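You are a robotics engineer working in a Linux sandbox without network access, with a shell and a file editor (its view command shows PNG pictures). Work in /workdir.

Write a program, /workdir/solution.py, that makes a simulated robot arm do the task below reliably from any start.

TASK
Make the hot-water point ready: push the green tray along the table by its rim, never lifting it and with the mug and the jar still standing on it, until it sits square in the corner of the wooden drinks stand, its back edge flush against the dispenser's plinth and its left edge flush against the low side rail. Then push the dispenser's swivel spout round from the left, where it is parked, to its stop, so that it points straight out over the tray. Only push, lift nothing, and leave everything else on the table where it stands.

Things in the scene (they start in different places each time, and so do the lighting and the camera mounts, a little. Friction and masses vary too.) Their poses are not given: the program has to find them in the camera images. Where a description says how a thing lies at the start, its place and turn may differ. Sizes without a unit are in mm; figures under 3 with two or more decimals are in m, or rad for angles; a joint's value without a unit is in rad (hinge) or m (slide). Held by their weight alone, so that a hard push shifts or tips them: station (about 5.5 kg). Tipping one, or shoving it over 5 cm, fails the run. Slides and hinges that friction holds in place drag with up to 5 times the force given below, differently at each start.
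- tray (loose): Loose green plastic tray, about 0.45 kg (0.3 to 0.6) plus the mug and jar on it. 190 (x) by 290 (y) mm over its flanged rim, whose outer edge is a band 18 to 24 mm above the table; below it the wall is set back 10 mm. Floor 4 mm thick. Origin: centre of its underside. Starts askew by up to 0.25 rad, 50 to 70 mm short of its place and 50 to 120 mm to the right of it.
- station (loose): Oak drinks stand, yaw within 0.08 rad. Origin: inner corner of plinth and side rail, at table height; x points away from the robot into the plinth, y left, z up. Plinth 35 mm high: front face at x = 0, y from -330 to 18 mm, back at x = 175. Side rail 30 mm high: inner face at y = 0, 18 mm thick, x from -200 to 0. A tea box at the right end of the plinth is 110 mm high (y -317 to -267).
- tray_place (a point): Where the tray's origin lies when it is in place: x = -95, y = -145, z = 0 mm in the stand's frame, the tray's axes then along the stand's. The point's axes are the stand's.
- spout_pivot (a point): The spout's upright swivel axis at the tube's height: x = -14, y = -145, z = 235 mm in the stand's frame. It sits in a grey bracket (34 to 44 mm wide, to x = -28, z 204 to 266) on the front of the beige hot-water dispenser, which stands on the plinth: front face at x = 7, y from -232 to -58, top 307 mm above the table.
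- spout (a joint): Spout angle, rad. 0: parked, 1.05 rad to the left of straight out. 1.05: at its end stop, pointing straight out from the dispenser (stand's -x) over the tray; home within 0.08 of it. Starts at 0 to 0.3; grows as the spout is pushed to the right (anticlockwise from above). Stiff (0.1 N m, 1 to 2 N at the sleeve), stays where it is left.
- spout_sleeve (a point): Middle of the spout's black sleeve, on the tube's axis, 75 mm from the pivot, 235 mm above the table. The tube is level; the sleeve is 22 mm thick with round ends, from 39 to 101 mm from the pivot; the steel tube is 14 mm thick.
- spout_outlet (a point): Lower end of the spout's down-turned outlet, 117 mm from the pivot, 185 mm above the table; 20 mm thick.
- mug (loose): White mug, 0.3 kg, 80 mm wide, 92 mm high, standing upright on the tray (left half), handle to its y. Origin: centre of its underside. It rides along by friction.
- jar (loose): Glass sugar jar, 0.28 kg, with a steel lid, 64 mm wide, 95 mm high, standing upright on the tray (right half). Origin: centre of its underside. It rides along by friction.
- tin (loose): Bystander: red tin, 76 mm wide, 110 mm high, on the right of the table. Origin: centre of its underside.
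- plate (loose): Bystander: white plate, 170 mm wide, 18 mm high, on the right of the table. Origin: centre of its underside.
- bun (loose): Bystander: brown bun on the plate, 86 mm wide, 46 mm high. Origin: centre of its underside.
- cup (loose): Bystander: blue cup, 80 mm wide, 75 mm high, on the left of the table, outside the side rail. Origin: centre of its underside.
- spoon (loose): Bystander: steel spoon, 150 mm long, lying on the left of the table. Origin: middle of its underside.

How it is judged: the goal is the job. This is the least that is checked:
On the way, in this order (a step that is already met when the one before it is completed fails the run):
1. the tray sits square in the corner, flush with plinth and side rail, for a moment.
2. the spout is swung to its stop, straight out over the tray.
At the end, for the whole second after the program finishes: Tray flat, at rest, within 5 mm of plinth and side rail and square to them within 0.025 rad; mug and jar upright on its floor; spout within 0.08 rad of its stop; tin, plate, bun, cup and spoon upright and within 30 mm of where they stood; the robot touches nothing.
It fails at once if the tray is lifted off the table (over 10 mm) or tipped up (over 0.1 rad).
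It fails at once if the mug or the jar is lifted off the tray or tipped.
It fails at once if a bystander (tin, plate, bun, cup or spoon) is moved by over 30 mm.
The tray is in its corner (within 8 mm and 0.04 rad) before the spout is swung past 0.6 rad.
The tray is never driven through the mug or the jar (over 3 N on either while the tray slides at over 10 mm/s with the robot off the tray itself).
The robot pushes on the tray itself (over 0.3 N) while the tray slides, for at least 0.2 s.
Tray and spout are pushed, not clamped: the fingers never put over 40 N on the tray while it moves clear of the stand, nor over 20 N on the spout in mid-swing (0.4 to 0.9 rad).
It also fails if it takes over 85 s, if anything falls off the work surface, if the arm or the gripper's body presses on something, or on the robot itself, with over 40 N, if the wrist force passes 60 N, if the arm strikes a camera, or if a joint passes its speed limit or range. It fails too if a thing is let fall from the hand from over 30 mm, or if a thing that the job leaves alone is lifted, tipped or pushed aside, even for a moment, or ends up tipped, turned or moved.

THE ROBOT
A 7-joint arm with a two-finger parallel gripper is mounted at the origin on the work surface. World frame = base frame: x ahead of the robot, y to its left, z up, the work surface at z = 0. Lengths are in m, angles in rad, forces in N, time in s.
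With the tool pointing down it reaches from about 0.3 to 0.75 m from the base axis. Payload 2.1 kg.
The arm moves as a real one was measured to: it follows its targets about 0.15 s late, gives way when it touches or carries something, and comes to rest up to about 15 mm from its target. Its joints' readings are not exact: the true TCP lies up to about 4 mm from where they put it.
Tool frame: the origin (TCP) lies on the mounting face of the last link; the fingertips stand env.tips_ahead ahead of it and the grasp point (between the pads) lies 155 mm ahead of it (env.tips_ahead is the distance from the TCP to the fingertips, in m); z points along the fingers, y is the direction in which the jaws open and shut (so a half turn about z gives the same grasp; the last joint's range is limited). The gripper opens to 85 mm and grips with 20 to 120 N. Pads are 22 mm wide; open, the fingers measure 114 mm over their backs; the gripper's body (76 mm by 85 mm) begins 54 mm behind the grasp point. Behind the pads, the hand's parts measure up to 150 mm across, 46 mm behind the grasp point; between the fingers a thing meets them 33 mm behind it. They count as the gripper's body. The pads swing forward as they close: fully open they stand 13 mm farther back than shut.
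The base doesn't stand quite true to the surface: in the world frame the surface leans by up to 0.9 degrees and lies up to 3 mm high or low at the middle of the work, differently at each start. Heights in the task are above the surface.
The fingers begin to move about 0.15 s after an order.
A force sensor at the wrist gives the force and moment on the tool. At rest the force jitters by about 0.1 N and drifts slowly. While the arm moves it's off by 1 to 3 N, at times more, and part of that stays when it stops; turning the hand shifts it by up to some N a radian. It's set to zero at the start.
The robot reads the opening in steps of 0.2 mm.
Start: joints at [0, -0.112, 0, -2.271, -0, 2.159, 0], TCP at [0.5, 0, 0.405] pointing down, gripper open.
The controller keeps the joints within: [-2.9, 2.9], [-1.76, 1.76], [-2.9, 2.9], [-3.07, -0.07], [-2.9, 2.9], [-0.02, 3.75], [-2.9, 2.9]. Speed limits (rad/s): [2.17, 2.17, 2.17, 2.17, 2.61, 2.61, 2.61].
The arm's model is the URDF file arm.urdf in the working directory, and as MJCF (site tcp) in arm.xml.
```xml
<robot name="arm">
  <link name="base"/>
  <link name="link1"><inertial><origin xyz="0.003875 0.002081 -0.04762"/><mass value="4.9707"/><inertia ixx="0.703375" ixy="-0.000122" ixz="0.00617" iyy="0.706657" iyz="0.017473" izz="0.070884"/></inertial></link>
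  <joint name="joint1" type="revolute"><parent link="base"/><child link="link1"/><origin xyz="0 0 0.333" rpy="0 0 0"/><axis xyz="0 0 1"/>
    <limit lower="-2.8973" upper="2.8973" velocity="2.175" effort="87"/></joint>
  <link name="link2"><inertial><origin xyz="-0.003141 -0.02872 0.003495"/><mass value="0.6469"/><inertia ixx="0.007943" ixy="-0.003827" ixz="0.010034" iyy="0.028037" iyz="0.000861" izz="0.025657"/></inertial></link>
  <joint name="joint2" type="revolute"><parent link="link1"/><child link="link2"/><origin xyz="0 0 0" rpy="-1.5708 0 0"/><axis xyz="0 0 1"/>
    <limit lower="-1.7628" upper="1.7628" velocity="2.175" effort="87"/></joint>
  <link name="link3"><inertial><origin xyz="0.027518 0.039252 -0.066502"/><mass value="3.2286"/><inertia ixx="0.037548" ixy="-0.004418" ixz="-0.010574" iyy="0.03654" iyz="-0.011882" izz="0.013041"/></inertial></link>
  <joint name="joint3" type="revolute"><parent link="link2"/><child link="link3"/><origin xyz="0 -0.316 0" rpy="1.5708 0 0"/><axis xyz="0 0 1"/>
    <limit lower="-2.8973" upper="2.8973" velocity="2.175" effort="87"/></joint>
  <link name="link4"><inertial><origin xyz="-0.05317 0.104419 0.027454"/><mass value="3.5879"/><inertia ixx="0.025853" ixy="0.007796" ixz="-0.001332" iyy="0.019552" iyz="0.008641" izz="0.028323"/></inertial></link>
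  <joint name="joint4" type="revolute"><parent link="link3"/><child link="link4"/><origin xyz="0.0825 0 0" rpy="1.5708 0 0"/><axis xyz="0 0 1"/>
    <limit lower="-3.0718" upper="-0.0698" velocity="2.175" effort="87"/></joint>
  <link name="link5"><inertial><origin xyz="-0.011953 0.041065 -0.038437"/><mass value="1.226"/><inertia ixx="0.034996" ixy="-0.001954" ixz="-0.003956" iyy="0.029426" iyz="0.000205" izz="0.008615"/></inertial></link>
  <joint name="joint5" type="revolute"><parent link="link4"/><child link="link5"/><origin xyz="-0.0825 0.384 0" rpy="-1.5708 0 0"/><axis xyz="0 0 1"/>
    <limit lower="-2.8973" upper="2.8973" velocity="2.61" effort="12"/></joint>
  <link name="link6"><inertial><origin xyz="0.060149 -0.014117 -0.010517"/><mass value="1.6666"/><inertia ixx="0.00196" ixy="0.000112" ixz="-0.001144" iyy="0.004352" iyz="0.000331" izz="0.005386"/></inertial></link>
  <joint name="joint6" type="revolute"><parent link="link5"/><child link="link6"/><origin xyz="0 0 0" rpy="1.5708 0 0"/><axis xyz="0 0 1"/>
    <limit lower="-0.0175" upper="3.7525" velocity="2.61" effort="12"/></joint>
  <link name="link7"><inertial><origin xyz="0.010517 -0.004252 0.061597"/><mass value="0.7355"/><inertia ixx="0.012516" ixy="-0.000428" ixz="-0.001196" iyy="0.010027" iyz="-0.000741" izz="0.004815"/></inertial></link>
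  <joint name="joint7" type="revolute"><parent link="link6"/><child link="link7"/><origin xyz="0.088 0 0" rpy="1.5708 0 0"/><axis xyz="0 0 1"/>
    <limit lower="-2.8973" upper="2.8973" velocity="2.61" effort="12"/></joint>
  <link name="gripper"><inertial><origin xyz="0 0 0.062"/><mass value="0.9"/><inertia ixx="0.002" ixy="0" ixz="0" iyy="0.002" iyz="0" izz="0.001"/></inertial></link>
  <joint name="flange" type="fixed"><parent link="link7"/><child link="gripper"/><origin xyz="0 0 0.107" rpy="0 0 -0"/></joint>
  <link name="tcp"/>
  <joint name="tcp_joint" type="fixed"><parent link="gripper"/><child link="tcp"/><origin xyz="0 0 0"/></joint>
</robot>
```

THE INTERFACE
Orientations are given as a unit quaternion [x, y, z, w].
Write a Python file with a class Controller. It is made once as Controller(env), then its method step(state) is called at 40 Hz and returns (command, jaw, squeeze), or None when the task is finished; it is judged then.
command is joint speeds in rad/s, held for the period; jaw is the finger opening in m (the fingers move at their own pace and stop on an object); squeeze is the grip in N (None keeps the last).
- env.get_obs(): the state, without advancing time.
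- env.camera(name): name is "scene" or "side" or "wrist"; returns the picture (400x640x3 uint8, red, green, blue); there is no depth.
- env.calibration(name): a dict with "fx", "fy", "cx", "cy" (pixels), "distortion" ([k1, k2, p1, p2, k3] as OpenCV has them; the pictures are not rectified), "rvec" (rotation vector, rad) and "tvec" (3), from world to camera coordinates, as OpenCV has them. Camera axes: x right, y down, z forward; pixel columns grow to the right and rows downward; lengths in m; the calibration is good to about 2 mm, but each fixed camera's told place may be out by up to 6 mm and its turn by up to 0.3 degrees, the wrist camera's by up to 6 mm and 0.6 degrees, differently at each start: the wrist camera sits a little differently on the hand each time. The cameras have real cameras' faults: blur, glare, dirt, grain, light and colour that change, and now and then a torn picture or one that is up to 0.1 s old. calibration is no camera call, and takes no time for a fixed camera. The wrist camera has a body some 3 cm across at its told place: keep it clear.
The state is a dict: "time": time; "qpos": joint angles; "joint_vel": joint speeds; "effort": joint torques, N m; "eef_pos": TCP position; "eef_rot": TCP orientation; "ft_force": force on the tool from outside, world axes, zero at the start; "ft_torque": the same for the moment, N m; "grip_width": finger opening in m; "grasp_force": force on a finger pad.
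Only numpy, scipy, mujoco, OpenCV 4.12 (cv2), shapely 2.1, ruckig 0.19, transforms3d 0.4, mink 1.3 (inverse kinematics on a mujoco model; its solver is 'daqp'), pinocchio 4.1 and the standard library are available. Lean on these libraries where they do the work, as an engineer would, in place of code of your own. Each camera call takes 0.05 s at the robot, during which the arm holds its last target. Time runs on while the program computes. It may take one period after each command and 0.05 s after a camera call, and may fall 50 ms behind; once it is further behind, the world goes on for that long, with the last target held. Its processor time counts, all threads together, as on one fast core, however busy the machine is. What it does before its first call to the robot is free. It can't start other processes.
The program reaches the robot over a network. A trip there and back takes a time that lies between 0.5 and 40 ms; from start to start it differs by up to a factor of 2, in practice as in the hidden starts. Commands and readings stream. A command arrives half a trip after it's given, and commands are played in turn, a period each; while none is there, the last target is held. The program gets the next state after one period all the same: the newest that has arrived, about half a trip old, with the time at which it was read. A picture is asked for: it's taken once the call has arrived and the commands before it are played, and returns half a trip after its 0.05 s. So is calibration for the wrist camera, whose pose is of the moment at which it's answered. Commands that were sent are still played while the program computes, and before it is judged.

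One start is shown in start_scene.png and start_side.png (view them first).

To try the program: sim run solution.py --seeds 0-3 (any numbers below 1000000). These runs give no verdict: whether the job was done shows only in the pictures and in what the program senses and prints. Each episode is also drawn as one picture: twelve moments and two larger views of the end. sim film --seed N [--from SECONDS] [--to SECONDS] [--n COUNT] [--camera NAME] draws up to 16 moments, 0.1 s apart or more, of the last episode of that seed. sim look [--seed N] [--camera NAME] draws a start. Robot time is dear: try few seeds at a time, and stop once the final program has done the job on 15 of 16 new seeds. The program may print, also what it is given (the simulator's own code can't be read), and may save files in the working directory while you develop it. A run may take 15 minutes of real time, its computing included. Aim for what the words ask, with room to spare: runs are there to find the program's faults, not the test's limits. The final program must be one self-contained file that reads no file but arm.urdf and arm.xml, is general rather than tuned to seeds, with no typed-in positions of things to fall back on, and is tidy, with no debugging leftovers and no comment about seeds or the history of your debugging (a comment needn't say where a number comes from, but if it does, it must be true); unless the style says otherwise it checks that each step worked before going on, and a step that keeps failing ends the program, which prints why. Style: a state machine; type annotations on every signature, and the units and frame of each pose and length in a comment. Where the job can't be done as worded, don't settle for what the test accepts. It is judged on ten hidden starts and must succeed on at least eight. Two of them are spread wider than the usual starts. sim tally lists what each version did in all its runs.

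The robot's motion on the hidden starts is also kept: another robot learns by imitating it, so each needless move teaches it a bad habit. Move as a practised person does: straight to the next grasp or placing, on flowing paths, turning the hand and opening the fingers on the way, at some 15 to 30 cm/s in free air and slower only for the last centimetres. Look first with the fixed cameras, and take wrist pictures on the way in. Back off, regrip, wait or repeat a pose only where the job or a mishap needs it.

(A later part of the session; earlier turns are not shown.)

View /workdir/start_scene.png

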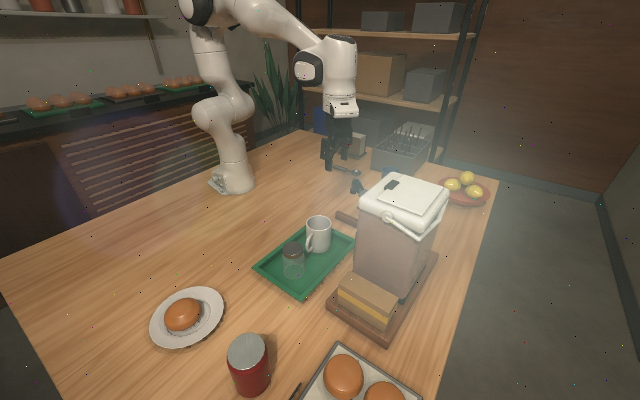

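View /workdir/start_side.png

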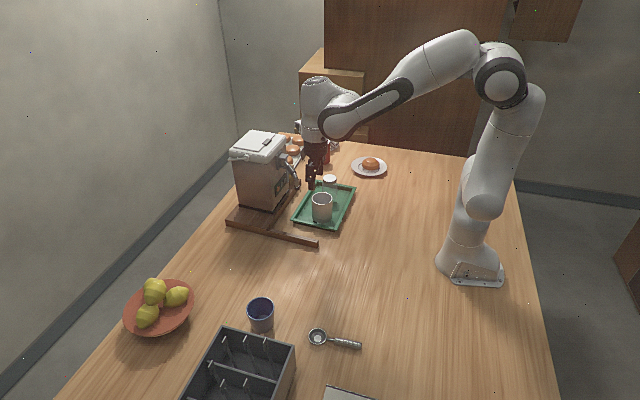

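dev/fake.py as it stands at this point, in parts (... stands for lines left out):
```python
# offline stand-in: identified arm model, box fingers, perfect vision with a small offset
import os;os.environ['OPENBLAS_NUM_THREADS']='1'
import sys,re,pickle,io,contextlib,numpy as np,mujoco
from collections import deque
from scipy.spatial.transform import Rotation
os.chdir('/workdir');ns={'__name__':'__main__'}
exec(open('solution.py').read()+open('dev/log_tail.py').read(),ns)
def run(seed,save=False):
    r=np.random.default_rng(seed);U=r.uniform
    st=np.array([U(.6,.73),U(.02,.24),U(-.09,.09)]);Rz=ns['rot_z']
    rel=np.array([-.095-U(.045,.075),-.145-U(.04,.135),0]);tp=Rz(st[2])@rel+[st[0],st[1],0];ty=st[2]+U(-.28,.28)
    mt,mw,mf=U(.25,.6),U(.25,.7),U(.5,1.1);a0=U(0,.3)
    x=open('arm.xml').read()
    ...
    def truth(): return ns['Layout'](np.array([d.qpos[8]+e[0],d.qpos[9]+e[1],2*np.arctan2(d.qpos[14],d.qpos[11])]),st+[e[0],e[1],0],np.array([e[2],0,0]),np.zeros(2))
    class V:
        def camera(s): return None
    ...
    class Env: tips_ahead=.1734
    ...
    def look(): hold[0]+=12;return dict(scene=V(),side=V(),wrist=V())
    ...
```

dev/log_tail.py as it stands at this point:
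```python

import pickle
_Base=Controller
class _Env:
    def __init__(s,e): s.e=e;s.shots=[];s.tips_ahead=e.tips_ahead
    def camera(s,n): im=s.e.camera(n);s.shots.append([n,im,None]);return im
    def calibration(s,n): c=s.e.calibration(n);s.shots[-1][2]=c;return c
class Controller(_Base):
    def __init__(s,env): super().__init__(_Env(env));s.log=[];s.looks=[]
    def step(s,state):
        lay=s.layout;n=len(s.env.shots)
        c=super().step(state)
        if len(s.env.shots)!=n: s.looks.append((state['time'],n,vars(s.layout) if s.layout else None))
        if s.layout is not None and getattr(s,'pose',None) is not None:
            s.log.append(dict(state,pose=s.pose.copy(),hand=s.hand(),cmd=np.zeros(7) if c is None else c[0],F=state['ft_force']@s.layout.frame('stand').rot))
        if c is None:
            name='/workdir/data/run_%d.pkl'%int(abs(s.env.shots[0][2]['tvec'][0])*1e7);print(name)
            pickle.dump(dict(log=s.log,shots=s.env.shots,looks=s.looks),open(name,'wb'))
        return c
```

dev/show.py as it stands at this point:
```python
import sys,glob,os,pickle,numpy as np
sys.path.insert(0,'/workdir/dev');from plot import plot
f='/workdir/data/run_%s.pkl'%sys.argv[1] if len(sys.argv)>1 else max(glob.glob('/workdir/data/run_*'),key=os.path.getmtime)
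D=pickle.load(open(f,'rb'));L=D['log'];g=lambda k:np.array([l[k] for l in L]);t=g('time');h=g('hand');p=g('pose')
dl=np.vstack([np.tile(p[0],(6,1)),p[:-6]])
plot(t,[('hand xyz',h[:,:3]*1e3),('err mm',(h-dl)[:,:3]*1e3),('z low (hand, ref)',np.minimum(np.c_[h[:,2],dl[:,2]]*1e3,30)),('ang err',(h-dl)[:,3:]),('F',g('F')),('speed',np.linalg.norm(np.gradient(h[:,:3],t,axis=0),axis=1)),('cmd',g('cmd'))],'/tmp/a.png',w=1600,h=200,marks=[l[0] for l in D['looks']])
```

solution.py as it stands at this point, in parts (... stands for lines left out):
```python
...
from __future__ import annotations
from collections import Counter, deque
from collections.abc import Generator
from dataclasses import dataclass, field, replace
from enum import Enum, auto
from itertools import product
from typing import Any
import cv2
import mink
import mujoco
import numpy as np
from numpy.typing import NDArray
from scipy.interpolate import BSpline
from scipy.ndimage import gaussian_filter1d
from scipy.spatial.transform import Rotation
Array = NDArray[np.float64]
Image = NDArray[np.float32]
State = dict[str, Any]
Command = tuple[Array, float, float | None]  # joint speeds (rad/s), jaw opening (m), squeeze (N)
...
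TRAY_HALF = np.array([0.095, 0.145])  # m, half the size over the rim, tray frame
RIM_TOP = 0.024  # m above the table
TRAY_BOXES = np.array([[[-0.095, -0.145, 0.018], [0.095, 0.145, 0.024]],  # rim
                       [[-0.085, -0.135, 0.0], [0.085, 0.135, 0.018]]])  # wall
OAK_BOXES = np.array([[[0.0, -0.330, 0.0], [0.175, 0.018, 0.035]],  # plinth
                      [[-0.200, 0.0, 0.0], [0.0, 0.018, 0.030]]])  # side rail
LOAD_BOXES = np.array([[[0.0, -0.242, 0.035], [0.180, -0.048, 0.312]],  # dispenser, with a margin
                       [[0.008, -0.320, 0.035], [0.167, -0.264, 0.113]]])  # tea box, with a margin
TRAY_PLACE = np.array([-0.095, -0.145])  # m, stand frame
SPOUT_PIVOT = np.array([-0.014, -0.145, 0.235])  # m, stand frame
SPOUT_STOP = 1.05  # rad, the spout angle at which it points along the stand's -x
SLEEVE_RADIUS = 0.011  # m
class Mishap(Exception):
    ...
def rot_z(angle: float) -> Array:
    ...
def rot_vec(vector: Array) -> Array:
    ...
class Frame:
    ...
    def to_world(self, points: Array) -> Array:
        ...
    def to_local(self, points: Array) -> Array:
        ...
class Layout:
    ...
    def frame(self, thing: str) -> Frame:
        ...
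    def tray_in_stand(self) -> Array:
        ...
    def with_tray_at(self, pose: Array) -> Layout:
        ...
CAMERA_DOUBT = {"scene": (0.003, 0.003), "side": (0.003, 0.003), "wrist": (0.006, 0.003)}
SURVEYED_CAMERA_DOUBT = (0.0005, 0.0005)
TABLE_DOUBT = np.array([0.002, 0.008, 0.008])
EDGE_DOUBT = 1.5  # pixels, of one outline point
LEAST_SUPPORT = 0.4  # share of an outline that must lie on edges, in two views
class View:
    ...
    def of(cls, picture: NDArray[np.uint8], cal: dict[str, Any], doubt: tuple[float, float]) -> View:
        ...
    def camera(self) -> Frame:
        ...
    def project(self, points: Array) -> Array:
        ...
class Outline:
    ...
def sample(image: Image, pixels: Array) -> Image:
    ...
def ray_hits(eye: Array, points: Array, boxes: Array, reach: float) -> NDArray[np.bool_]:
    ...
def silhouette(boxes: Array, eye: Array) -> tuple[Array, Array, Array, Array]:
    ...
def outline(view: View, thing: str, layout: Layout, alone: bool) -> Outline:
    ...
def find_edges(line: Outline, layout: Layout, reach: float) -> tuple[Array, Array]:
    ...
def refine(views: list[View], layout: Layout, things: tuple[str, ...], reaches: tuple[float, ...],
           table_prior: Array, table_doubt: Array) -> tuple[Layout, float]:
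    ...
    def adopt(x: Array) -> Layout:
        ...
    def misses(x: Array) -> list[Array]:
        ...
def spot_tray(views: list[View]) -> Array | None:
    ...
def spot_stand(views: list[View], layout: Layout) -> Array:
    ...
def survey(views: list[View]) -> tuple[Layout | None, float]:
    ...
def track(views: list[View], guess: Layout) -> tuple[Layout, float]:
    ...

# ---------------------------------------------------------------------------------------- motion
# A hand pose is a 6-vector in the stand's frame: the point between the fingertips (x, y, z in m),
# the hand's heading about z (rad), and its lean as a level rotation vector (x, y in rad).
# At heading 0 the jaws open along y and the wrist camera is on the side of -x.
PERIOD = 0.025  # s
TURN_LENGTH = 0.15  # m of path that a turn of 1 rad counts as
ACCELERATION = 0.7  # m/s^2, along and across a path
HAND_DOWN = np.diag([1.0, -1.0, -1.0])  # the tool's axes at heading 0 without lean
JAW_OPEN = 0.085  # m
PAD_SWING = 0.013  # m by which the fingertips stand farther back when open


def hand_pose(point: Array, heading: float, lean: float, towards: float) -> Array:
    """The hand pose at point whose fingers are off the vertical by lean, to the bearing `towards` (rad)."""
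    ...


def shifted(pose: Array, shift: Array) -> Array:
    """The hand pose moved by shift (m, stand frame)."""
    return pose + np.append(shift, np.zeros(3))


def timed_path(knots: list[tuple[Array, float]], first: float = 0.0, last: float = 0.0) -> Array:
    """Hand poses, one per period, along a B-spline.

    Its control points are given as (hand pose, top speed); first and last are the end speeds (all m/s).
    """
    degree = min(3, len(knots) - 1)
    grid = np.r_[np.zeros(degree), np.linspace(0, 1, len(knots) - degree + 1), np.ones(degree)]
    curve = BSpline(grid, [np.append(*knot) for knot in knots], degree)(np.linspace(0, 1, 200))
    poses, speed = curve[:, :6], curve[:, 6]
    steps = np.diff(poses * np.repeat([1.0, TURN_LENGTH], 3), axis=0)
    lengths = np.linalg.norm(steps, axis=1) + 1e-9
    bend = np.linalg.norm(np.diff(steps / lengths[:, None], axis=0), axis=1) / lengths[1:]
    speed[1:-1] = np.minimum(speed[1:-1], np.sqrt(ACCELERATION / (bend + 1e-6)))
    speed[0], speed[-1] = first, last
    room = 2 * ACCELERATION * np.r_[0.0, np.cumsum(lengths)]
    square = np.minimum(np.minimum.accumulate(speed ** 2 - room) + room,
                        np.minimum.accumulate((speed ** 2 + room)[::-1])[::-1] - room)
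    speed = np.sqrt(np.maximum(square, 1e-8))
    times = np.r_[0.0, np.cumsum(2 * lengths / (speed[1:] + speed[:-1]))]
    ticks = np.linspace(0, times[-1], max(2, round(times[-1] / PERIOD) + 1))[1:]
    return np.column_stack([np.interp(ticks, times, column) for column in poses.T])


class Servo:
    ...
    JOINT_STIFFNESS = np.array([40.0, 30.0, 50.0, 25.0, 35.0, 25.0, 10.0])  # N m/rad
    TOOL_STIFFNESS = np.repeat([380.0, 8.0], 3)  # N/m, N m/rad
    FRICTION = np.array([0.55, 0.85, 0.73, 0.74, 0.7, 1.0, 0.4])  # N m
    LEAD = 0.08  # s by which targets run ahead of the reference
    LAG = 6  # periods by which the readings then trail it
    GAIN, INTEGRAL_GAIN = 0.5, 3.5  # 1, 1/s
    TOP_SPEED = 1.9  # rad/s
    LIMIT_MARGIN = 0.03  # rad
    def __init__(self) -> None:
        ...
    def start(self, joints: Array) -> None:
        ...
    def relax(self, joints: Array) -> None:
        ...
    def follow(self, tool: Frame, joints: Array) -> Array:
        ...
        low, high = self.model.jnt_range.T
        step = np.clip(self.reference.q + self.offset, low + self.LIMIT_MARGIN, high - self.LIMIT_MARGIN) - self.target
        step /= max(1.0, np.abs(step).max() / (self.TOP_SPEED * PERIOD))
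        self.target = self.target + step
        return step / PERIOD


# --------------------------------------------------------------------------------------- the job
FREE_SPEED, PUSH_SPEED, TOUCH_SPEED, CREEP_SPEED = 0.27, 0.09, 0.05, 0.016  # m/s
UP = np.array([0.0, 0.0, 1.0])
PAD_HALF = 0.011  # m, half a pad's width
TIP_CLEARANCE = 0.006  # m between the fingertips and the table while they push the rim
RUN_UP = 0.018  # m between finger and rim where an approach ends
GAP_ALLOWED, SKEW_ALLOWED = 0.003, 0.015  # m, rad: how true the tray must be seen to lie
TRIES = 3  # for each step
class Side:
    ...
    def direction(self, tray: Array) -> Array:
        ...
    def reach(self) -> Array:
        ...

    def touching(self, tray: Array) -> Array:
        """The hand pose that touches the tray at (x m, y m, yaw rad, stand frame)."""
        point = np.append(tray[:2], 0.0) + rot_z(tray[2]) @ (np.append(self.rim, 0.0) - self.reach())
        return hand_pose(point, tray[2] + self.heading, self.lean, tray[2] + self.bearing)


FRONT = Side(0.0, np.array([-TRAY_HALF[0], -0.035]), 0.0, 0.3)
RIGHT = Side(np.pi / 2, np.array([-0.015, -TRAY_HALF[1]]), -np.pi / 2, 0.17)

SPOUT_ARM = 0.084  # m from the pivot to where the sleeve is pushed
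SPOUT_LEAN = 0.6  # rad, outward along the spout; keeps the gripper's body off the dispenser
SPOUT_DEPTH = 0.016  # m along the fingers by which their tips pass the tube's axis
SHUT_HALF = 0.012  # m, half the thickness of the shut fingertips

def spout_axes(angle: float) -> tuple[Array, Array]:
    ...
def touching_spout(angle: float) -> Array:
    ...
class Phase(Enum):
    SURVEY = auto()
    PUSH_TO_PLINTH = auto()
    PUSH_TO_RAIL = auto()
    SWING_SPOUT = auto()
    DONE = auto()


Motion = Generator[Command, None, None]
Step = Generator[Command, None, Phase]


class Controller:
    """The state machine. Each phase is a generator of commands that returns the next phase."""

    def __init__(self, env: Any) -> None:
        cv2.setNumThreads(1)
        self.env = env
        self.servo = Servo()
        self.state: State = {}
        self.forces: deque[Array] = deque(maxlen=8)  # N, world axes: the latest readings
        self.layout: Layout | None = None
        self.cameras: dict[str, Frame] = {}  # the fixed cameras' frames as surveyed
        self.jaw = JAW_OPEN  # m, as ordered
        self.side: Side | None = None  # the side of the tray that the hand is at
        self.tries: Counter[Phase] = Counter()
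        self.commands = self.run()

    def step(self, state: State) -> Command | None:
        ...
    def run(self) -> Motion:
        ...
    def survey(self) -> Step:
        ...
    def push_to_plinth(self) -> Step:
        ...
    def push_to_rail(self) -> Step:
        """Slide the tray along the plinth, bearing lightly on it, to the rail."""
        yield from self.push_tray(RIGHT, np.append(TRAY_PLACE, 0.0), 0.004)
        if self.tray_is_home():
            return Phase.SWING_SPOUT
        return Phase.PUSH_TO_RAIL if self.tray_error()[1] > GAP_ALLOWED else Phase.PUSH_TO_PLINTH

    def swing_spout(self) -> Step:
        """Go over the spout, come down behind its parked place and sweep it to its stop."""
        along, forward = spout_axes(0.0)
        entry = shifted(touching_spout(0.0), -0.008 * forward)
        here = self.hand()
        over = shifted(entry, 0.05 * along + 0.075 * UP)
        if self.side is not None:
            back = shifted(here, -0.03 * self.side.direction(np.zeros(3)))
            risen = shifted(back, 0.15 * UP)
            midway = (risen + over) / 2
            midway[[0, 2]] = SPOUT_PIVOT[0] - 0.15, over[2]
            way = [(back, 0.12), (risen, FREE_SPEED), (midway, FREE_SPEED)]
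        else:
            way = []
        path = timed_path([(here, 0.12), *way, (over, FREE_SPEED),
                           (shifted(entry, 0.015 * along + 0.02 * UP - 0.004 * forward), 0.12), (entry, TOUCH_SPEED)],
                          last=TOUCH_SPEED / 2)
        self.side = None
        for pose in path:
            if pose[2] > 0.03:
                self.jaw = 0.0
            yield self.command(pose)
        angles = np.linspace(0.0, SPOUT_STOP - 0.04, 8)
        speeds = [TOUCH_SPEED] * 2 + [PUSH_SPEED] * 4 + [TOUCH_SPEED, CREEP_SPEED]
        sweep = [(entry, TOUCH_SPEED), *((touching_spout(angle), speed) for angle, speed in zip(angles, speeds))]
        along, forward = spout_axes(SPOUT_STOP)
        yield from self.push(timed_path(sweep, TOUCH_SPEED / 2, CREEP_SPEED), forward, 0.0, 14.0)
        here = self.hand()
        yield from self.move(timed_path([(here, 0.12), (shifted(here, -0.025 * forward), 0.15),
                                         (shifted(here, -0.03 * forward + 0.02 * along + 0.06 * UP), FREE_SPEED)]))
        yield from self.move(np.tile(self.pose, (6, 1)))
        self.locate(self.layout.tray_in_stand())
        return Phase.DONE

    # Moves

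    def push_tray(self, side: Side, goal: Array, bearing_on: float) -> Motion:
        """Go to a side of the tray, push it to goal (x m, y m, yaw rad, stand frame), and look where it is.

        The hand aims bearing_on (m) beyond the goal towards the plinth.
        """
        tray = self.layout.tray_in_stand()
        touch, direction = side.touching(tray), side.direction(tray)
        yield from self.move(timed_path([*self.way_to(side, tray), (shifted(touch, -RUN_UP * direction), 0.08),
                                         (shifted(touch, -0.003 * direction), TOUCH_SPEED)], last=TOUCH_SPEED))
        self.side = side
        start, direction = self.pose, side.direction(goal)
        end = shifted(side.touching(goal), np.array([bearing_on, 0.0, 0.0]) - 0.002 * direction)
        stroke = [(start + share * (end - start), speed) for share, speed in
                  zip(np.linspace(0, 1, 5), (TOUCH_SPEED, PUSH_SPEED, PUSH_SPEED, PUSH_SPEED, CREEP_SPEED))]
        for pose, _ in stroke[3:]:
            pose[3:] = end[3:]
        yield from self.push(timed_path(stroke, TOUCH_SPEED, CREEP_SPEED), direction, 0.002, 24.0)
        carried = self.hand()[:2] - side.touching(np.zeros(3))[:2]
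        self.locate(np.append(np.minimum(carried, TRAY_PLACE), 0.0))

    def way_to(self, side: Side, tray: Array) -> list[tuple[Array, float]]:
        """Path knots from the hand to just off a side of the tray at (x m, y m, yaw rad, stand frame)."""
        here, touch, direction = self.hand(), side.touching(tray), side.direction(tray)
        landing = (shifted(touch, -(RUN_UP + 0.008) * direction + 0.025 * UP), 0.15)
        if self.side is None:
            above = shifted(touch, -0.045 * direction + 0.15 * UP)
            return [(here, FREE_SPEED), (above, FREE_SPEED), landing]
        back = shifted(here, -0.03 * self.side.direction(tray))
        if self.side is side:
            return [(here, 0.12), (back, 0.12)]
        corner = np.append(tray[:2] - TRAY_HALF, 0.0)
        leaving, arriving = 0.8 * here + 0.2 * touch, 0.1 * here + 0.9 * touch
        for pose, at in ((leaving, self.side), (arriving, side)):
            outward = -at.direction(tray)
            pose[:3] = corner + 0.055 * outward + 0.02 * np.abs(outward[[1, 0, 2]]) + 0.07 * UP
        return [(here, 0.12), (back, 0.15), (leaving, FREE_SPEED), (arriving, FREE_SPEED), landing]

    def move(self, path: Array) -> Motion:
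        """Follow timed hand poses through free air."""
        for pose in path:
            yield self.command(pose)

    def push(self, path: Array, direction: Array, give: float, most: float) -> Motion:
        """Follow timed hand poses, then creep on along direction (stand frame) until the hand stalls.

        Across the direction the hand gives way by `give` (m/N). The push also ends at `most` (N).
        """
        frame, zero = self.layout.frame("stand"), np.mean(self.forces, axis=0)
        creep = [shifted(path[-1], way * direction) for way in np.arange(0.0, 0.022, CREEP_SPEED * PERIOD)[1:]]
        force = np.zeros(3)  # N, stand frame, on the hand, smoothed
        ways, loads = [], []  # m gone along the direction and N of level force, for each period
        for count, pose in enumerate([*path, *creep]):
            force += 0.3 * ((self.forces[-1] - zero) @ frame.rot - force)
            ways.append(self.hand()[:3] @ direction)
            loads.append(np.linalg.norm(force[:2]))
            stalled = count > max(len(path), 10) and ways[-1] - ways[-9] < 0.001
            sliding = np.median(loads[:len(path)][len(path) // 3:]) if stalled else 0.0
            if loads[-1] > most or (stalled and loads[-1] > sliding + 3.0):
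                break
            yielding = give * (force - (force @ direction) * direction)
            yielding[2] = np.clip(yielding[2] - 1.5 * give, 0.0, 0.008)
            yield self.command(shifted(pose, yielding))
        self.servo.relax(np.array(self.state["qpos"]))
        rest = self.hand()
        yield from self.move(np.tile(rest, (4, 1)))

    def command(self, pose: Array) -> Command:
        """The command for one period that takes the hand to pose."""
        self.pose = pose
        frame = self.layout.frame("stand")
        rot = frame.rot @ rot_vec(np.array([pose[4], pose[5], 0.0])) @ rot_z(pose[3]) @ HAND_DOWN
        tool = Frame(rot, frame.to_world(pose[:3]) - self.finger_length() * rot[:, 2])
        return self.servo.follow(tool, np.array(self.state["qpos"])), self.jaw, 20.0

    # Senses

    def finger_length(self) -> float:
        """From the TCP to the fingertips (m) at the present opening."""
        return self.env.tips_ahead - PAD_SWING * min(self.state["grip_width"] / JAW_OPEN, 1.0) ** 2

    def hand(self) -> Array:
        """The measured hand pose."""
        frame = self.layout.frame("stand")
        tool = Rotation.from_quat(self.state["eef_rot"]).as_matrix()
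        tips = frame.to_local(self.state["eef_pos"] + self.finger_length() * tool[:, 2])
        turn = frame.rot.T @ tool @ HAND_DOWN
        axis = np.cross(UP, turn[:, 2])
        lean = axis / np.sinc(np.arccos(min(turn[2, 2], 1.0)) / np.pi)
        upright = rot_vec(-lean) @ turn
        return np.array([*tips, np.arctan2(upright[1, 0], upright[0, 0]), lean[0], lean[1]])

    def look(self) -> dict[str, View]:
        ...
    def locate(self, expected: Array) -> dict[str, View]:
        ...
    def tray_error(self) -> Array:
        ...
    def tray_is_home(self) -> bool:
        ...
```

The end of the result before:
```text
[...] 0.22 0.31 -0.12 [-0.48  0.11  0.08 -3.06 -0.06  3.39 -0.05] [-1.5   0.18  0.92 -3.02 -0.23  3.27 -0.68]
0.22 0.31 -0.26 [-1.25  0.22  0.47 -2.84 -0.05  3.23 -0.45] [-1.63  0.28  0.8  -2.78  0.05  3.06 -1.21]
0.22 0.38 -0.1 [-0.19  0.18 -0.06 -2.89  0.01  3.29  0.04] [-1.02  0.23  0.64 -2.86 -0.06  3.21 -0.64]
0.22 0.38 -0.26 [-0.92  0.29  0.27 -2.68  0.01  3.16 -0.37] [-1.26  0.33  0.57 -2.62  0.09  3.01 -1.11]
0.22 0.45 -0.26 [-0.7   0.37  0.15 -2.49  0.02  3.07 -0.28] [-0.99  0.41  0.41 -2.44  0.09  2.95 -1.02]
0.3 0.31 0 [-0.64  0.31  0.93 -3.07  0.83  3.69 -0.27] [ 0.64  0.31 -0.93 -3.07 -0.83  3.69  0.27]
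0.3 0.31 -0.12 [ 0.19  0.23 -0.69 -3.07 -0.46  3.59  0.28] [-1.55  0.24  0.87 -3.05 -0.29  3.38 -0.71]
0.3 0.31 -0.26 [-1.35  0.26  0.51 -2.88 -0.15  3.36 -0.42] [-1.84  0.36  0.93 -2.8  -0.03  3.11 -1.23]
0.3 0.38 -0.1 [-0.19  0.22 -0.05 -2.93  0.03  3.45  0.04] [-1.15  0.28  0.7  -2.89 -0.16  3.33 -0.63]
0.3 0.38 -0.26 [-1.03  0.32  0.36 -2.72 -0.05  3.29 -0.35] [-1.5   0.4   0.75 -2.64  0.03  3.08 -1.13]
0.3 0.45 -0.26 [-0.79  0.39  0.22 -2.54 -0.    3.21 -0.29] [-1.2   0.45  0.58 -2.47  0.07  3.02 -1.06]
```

```bash
cd /workdir; python - <<'E'
s=open('solution.py').read()
a=s.index('def timed_path');b=s.index('# --------------------------------------------------------------------------------------- the job')
s=s[:a]+'''def timed_path(poses: Array, joints: Array, speeds: Array, first: float, last: float) -> Array:
    """Joint angles (rad), one row per period, along a B-spline.

    Each control point has a hand pose, joint angles and a top speed of the fingertips; first and last
    are the speeds at the ends (all m/s).
    """
    degree = min(3, len(poses) - 1)
    grid = np.r_[np.zeros(degree), np.linspace(0, 1, len(poses) - degree + 1), np.ones(degree)]
    curve = BSpline(grid, np.column_stack([poses, joints, speeds]), degree)(np.linspace(0, 1, 200))
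    poses, joints, speeds = curve[:, :6], curve[:, 6:13], curve[:, 13]
    steps = np.diff(poses * np.repeat([1.0, TURN_LENGTH], 3), axis=0)
    lengths = np.linalg.norm(steps, axis=1) + 1e-9
    bend = np.linalg.norm(np.diff(steps / lengths[:, None], axis=0), axis=1) / lengths[1:]
    shortest = np.maximum(np.linalg.norm(steps[:, :3], axis=1) / speeds[1:],
                          np.abs(np.diff(joints, axis=0)).max(axis=1) / JOINT_SPEED) + 1e-9
    square = np.r_[first ** 2, np.minimum((lengths / shortest)[:-1] ** 2, ACCELERATION / (bend + 1e-6)), last ** 2]
    room = 2 * ACCELERATION * np.r_[0.0, np.cumsum(lengths)]
    square = np.minimum(np.minimum.accumulate(square - room) + room,
                        np.minimum.accumulate((square + room)[::-1])[::-1] - room)
    speeds = np.sqrt(np.maximum(square, 1e-8))
    times = np.r_[0.0, np.cumsum(2 * lengths / (speeds[1:] + speeds[:-1]))]
    ticks = np.linspace(0, times[-1], max(2, round(times[-1] / PERIOD) + 1))[1:]
    return np.column_stack([np.interp(ticks, times, column) for column in joints.T])


class Kinematics:
    """Inverse kinematics of the point between the fingertips."""

    def __init__(self) -> None:
        self.model = mujoco.MjModel.from_xml_path("arm.xml")
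        self.arm = mink.Configuration(self.model)
        self.tips = mink.FrameTask("tcp", "site", position_cost=1.0, orientation_cost=0.15, lm_damping=0.1)
        # The spare freedom keeps the upper arm and the forearm untwisted, so that the wrist cannot flip.
        self.untwist = mink.PostureTask(self.model, cost=[0, 0, 0.005, 0, 0.007, 0, 0])
        self.untwist.set_target(np.zeros(7))
        self.limits = [mink.ConfigurationLimit(self.model, min_distance_from_limits=0.04)]

    def solve(self, tips: Frame, finger_length: float, near: Array) -> Array:
        """Joint angles (rad) that put the fingertips, finger_length (m) ahead of the TCP, at the frame `tips`."""
        self.model.site("tcp").pos[2] = finger_length
        self.model.site("tcp").sameframe[0] = mujoco.mjtSameFrame.mjSAMEFRAME_NONE
        self.arm.update(near)
        self.tips.set_target(mink.SE3.from_rotation_and_translation(mink.SO3.from_matrix(tips.rot), tips.pos))
        for _ in range(30):
            step = mink.solve_ik(self.arm, [self.tips, self.untwist], 1.0, "daqp", 2e-5, limits=self.limits)
            self.arm.integrate_inplace(step, 1.0)
            if np.abs(step).max() < 0.002:
                break
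        if np.linalg.norm(self.tips.compute_error(self.arm)[:3]) > 0.01:
            raise Mishap(f"the point {np.round(tips.pos, 3)} is out of reach")
        return self.arm.q

    def nudged(self, joints: Array, shift: Array) -> Array:
        """The joint angles (rad) with the fingertips moved by a small shift (m, world axes), the hand unturned."""
        self.arm.update(joints)
        jacobian = self.arm.get_frame_jacobian("tcp", "site") * np.repeat([1.0, 0.15], 3)[:, None]
        local = self.arm.get_transform_frame_to_world("tcp", "site").rotation().inverse().apply(shift)
        return joints + jacobian.T @ np.linalg.solve(jacobian @ jacobian.T + 2e-4 * np.eye(6), np.r_[local, 0, 0, 0])


class Servo:
    """Turns wanted joint angles into joint speeds, making up for the arm's inertia, friction and give."""

    # The arm as damped springs with dry friction: approximate figures that fit logged free motion.
    JOINT_STIFFNESS = np.array([40.0, 30.0, 50.0, 25.0, 35.0, 25.0, 10.0])  # N m/rad
    JOINT_DAMPING = np.array([7.0, 6.3, 6.5, 5.4, 4.6, 2.7, 1.3])  # N m s/rad
    TOOL_STIFFNESS = np.repeat([370.0, 8.2], 3)  # N/m, N m/rad, at the TCP
    TOOL_DAMPING = np.repeat([24.0, 1.4], 3)  # N s/m, N m s/rad, at the TCP
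    FRICTION = np.array([0.55, 0.85, 0.73, 0.74, 0.7, 1.0, 0.4])  # N m
    DELAY = 4  # periods from a command to its first effect on the readings
    SMOOTHING = 14.0  # rad/s, bandwidth of the filter on the wanted angles
    FEEDBACK = 3.5  # rad/s, bandwidth of the correction
    TOP_SPEED = 1.9  # rad/s
    LIMIT_MARGIN = 0.01  # rad

    def __init__(self) -> None:
        self.model = mujoco.MjModel.from_xml_path("arm.xml")
        self.arm = mink.Configuration(self.model)
        self.target = np.zeros(7)  # rad, the start angles plus all speeds sent
        self.angles, self.speeds = np.zeros(7), np.zeros(7)  # rad, rad/s: the smoothed reference
        self.offset, self.integral = np.zeros(7), np.zeros(7)  # rad: target minus reference; summed error
        self.history: deque[tuple[Array, Array]] = deque(maxlen=self.DELAY)

    def start(self, joints: Array) -> None:
        """Begin with the arm at rest at these joint angles (rad)."""
        self.target = joints.copy()
        self.relax(joints)

    def relax(self, joints: Array) -> None:
        """Take the measured joint angles (rad) as the reference, so that the arm stops pressing."""
        self.angles, self.speeds = joints.copy(), np.zeros(7)
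        self.offset, self.integral = self.target - joints, np.zeros(7)
        self.history.extend([(self.angles, self.speeds)] * self.DELAY)

    def follow(self, wanted: Array, joints: Array, joint_speeds: Array) -> Array:
        """The joint speeds (rad/s) to send, given the wanted and the measured angles (rad) and speeds (rad/s)."""
        acceleration = self.SMOOTHING * (self.SMOOTHING * (wanted - self.angles) - 2 * self.speeds)
        self.speeds = self.speeds + PERIOD * acceleration
        self.angles = self.angles + PERIOD * self.speeds
        error, speed_error = self.history[0][0] - joints, self.history[0][1] - joint_speeds
        self.history.append((self.angles, self.speeds))
        self.integral = np.clip(self.integral + self.FEEDBACK * PERIOD * error, -0.25, 0.25)

        self.arm.update(self.angles)
        jacobian = self.arm.get_frame_jacobian("tcp", "site")
        stiffness = np.diag(self.JOINT_STIFFNESS) + jacobian.T * self.TOOL_STIFFNESS @ jacobian
        damping = np.diag(self.JOINT_DAMPING) + jacobian.T * self.TOOL_DAMPING @ jacobian
        torque = (self.arm.get_inertia_matrix() @ (acceleration + self.FEEDBACK * speed_error)
                  + damping @ (self.speeds + self.FEEDBACK * error) + self.FRICTION * np.tanh(self.speeds / 0.04))
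        self.offset += 0.5 * (np.linalg.solve(stiffness, torque) + self.integral - self.offset)

        low, high = self.model.jnt_range.T
        step = np.clip(self.angles + self.offset, low + self.LIMIT_MARGIN, high - self.LIMIT_MARGIN) - self.target
        step /= max(1.0, np.abs(step).max() / (self.TOP_SPEED * PERIOD))
        self.target = self.target + step
        return step / PERIOD


'''+s[b:]
s=s.replace("ACCELERATION = 0.7  # m/s^2, along and across a path\n","ACCELERATION = 0.6  # m/s^2, along and across a path\nJOINT_SPEED = 1.4  # rad/s, the most a path asks of a joint\n")
s=s.replace("-0.035]), 0.0, 0.3)","-0.035]), 0.0, 0.1)").replace("-np.pi / 2, 0.17)","-np.pi / 2, 0.12)")
s=s.replace("        self.servo = Servo()\n","        self.kinematics = Kinematics()\n        self.servo = Servo()\n")
a=s.index('    def swing_spout');b=s.index('    # Senses')
s=s[:a]+'''    def swing_spout(self) -> Step:
        """Go over the spout, come down behind its parked place and sweep it to its stop."""
        along, forward = spout_axes(0.0)
        entry = shifted(touching_spout(0.0), -0.008 * forward)
        over = shifted(entry, 0.05 * along + 0.07 * UP)
        way = [(over, FREE_SPEED), (shifted(entry, 0.015 * along + 0.02 * UP - 0.004 * forward), 0.12), (entry, TOUCH_SPEED)]
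        if self.side is not None:
            back = shifted(self.hand(), -0.025 * self.side.direction(np.zeros(3)) + 0.01 * UP)
            risen = shifted(back, 0.15 * UP)
            midway = (risen + over) / 2
            midway[[0, 2]] = SPOUT_PIVOT[0] - 0.15, over[2]
            way = [(back, 0.15), (risen, FREE_SPEED), (midway, FREE_SPEED), *way]
        speeds = [TOUCH_SPEED] + [PUSH_SPEED] * 5 + [TOUCH_SPEED, CREEP_SPEED]
        arc = [(touching_spout(angle), speed) for angle, speed in zip(np.linspace(0.0, SPOUT_STOP - 0.04, 8), speeds)]
        self.side, self.jaw = None, 0.0
        approach, sweep = self.plan([way, arc], [TOUCH_SPEED, CREEP_SPEED])
        yield from self.move(approach)
        along, forward = spout_axes(SPOUT_STOP)
        yield from self.push(sweep, forward, 0.0, 14.0)
        here = self.hand()
        away = [(shifted(here, -0.025 * forward), 0.15), (shifted(here, -0.03 * forward + 0.02 * along + 0.06 * UP), FREE_SPEED)]
        retreat, = self.plan([away], [0.0])
        yield from self.move(np.vstack([retreat, np.tile(retreat[-1], (8, 1))]))
        self.locate(self.layout.tray_in_stand())
        return Phase.DONE

    # Moves

    def push_tray(self, side: Side, goal: Array, bearing_on: float) -> Motion:
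        """Go to a side of the tray, push it to goal (x m, y m, yaw rad, stand frame), and look where it is.

        The hand aims bearing_on (m) beyond the goal towards the plinth.
        """
        tray = self.layout.tray_in_stand()
        start = shifted(side.touching(tray), -0.002 * side.direction(tray))
        way = [*self.way_to(side, tray), (shifted(start, -RUN_UP * side.direction(tray)), 0.08), (start, TOUCH_SPEED)]
        direction = side.direction(goal)
        end = shifted(side.touching(goal), np.array([bearing_on, 0.0, 0.0]) - 0.002 * direction)
        stroke = [(start + np.repeat([moved, turned], 3) * (end - start), speed) for moved, turned, speed in
                  ((0.2, 0.25, PUSH_SPEED), (0.5, 0.65, PUSH_SPEED), (0.85, 1.0, PUSH_SPEED), (1.0, 1.0, CREEP_SPEED))]
        self.side, self.jaw = side, JAW_OPEN
        approach, push = self.plan([way, stroke], [TOUCH_SPEED, CREEP_SPEED])
        yield from self.move(approach)
        yield from self.push(push, direction, 0.002, 24.0)
        carried = self.hand()[:2] - side.touching(np.zeros(3))[:2]
        self.locate(np.append(np.minimum(carried, TRAY_PLACE), 0.0))

    def way_to(self, side: Side, tray: Array) -> list[Knot]:
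        """The way from the hand to just off a side of the tray at (x m, y m, yaw rad, stand frame)."""
        here, touch, direction = self.hand(), side.touching(tray), side.direction(tray)
        landing = (shifted(touch, -(RUN_UP + 0.006) * direction + 0.02 * UP), 0.12)
        if self.side is None:
            above = shifted(touch, -0.035 * direction + 0.14 * UP)
            return [(above, FREE_SPEED), landing]
        back = shifted(here, -0.025 * self.side.direction(tray))
        if self.side is side:
            return [(back, 0.12)]
        corner = np.append(tray[:2] - TRAY_HALF, 0.0)
        leaving, arriving = 0.8 * here + 0.2 * touch, 0.1 * here + 0.9 * touch
        for pose, at in ((leaving, self.side), (arriving, side)):
            outward = -at.direction(np.zeros(3))
            pose[:3] = corner + 0.05 * outward + 0.03 * np.abs(outward[[1, 0, 2]]) + 0.07 * UP
        return [(shifted(back, 0.01 * UP), 0.15), (leaving, FREE_SPEED), (arriving, FREE_SPEED), landing]

    def plan(self, legs: list[list[Knot]], end_speeds: list[float]) -> list[Array]:
        """Timed joint angles for legs that run into one another, from rest, each ending at its speed (m/s)."""
        frame = self.layout.frame("stand")
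        pose, joints, speed = self.hand(), self.servo.angles, 0.0
        paths = []
        for leg, end_speed in zip(legs, end_speeds):
            poses, angles = [pose], [joints]
            for pose, _ in leg:
                rot = rot_vec(np.array([pose[4], pose[5], 0.0])) @ rot_z(pose[3]) @ HAND_DOWN
                tips = Frame(frame.rot @ rot, frame.to_world(pose[:3]))
                joints = self.kinematics.solve(tips, self.finger_length(self.jaw), joints)
                poses.append(pose)
                angles.append(joints)
            speeds = [speed or leg[0][1], *(top for _, top in leg)]
            paths.append(timed_path(np.array(poses), np.array(angles), np.array(speeds), speed, end_speed))
            speed = end_speed
        return paths

    def move(self, path: Array) -> Motion:
        """Follow timed joint angles (rad) through free air."""
        for joints in path:
            yield self.command(joints)

    def push(self, path: Array, direction: Array, give: float, most: float) -> Motion:
        """Follow timed joint angles (rad), then creep on along direction (stand frame) until the hand stalls.

        Across the direction the hand gives way by `give` (m/N). The push also ends at `most` (N).
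        """
        frame, zero = self.layout.frame("stand"), np.mean(self.forces, axis=0)
        force = np.zeros(3)  # N, stand frame, on the hand, smoothed
        yielding = np.zeros(3)  # m, stand frame
        ways, loads = [], []  # m gone along the direction and N of level force, for each period
        for count in range(len(path) + round(0.022 / CREEP_SPEED / PERIOD)):
            force += 0.3 * ((self.forces[-1] - zero) @ frame.rot - force)
            ways.append(self.hand()[:3] @ direction)
            loads.append(np.linalg.norm(force[:2]))
            stalled = count > max(len(path), 10) and ways[-1] - ways[-9] < 0.001
            if loads[-1] > most or (stalled and loads[-1] > np.median(loads[len(path) // 3:len(path)]) + 3.0):
                break
            across = give * (force - (force @ direction) * direction)
            across[2] = np.clip(across[2] - 1.5 * give, 0.0, 0.008)
            yielding += 0.2 * (across - yielding)
            creep = max(count + 1 - len(path), 0) * CREEP_SPEED * PERIOD * direction
            yield self.command(self.kinematics.nudged(path[min(count, len(path) - 1)], frame.rot @ (creep + yielding)))
        self.servo.relax(np.array(self.state["qpos"]))
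        yield from self.move(np.tile(self.servo.angles, (4, 1)))

    def command(self, joints: Array) -> Command:
        """The command for one period that takes the arm to these joint angles (rad)."""
        return self.servo.follow(joints, np.array(self.state["qpos"]), np.array(self.state["joint_vel"])), self.jaw, 20.0

'''+s[b:]
s=s.replace('''    def finger_length(self) -> float:
        """From the TCP to the fingertips (m) at the present opening."""
        return self.env.tips_ahead - PAD_SWING * min(self.state["grip_width"] / JAW_OPEN, 1.0) ** 2''','''    def finger_length(self, opening: float) -> float:
        """From the TCP to the fingertips (m) at this jaw opening (m)."""
        return self.env.tips_ahead - PAD_SWING * min(opening / JAW_OPEN, 1.0) ** 2''').replace('self.finger_length() * tool','self.finger_length(self.state["grip_width"]) * tool')
s=s.replace("Motion = Generator","Knot = tuple[Array, float]  # a control point of a path: hand pose, top speed (m/s)\nMotion = Generator")
open('solution.py','w').write(s)
s=open('dev/log_tail.py').read()
s=s.replace("if s.layout is not None and getattr(s,'pose',None) is not None:","""if s.layout is not None:
            s.servo.arm.update(s.servo.angles);T=s.servo.arm.get_transform_frame_to_world('tcp','site')
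            s.state=dict(state,eef_pos=T.translation(),eef_rot=T.rotation().wxyz[[1,2,3,0]]);s.pose=s.hand();s.state=state""")
s=s.replace("if c is None:\n            name","if c is None or np.linalg.norm(state['ft_force'])>30:\n            name")
open('dev/log_tail.py','w').write(s)
E
sed -i 's/(6,1)),p\[:-6\]/(4,1)),p[:-4]/' dev/show.py
time python dev/fake.py 0-11; python dev/fake.py 0;python dev/show.py 0
```

View /tmp/a.png

```text
0 t=15.0 tries=[1, 1, 1, 1] tray [-1.2 -0.3  2.9] spout 1.050 F 19 q3 0.41 q5 0.84 q4 2.59| o:9(a 13.3) t:-0(c 8.6)
1 t=15.2 tries=[1, 1, 1, 1] tray [-0.1 -0.  -0. ] spout 1.050 F 17 q3 0.54 q5 0.85 q4 2.94| o:5(a 13.4) t:-0(c 9.2)
2 t=15.4 tries=[1, 1, 1, 1] tray [-0.9 -0.4  4. ] spout 1.050 F 9 q3 0.68 q5 0.84 q4 2.68| o:8(a 12.7) t:0(a 8.9)
3 t=14.9 tries=[1, 1, 1, 1] tray [-0. -0.  0.] spout 1.050 F 15 q3 0.81 q5 0.82 q4 2.85| o:9(a 12.0)
4 t=14.6 tries=[1, 1, 1, 1] tray [-0.8 -0.3  3. ] spout 1.050 F 16 q3 0.55 q5 0.65 q4 2.46| jar:10(body 6.8) t:-0(c 8.5)
5 t=13.8 tries=[1, 1, 1, 1] tray [-0.1 -0.   0.2] spout 1.050 F 19 q3 0.50 q5 0.78 q4 2.70| jar:7(body 6.6) o:7(a 11.5) t:-0(a 7.8)
6 t=15.7 tries=[1, 1, 1, 1] tray [-0.7 -0.1  0.9] spout 1.050 F 21 q3 0.37 q5 0.85 q4 2.64| o:6(a 12.9) t:-0(a 9.5)
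7 t=14.2 tries=[1, 1, 1, 1] tray [-0.1 -0.   0. ] spout 1.050 F 24 q3 0.48 q5 0.82 q4 2.67| jar:6(body 7.7) o:7(a 11.8) t:-0(a 8.1)
8 t=15.5 tries=[1, 1, 1, 1] tray [-0.6 -0.2  1.7] spout 1.050 F 19 q3 0.69 q5 0.84 q4 2.96| o:8(a 13.6) t:-0(a 9.1)
9 t=15.6 tries=[1, 1, 1, 1] tray [-0.3 -0.1  1.1] spout 1.050 F 12 q3 0.50 q5 0.74 q4 2.45| o:9(a 13.6) t:-0(a 9.3)
10 t=14.8 tries=[1, 1, 1, 1] tray [-0.7 -0.2  1.6] spout 1.050 F 14 q3 0.55 q5 0.66 q4 2.47| o:10(a 13.4) t:-0(a 8.6)
11 t=14.6 tries=[1, 1, 1, 1] tray [-0.2 -0.   0.1] spout 1.050 F 18 q3 0.81 q5 0.84 q4 2.81| o:3(a 12.4) t:-0(c 8.3)
0 t=15.0 tries=[1, 1, 1, 1] tray [-1.2 -0.3  2.9] spout 1.050 F 19 q3 0.41 q5 0.84 q4 2.59| o:9(a 13.3) t:-0(c 8.6)

real	0m16.589s
user	0m56.425s
sys	0m0.832s
```

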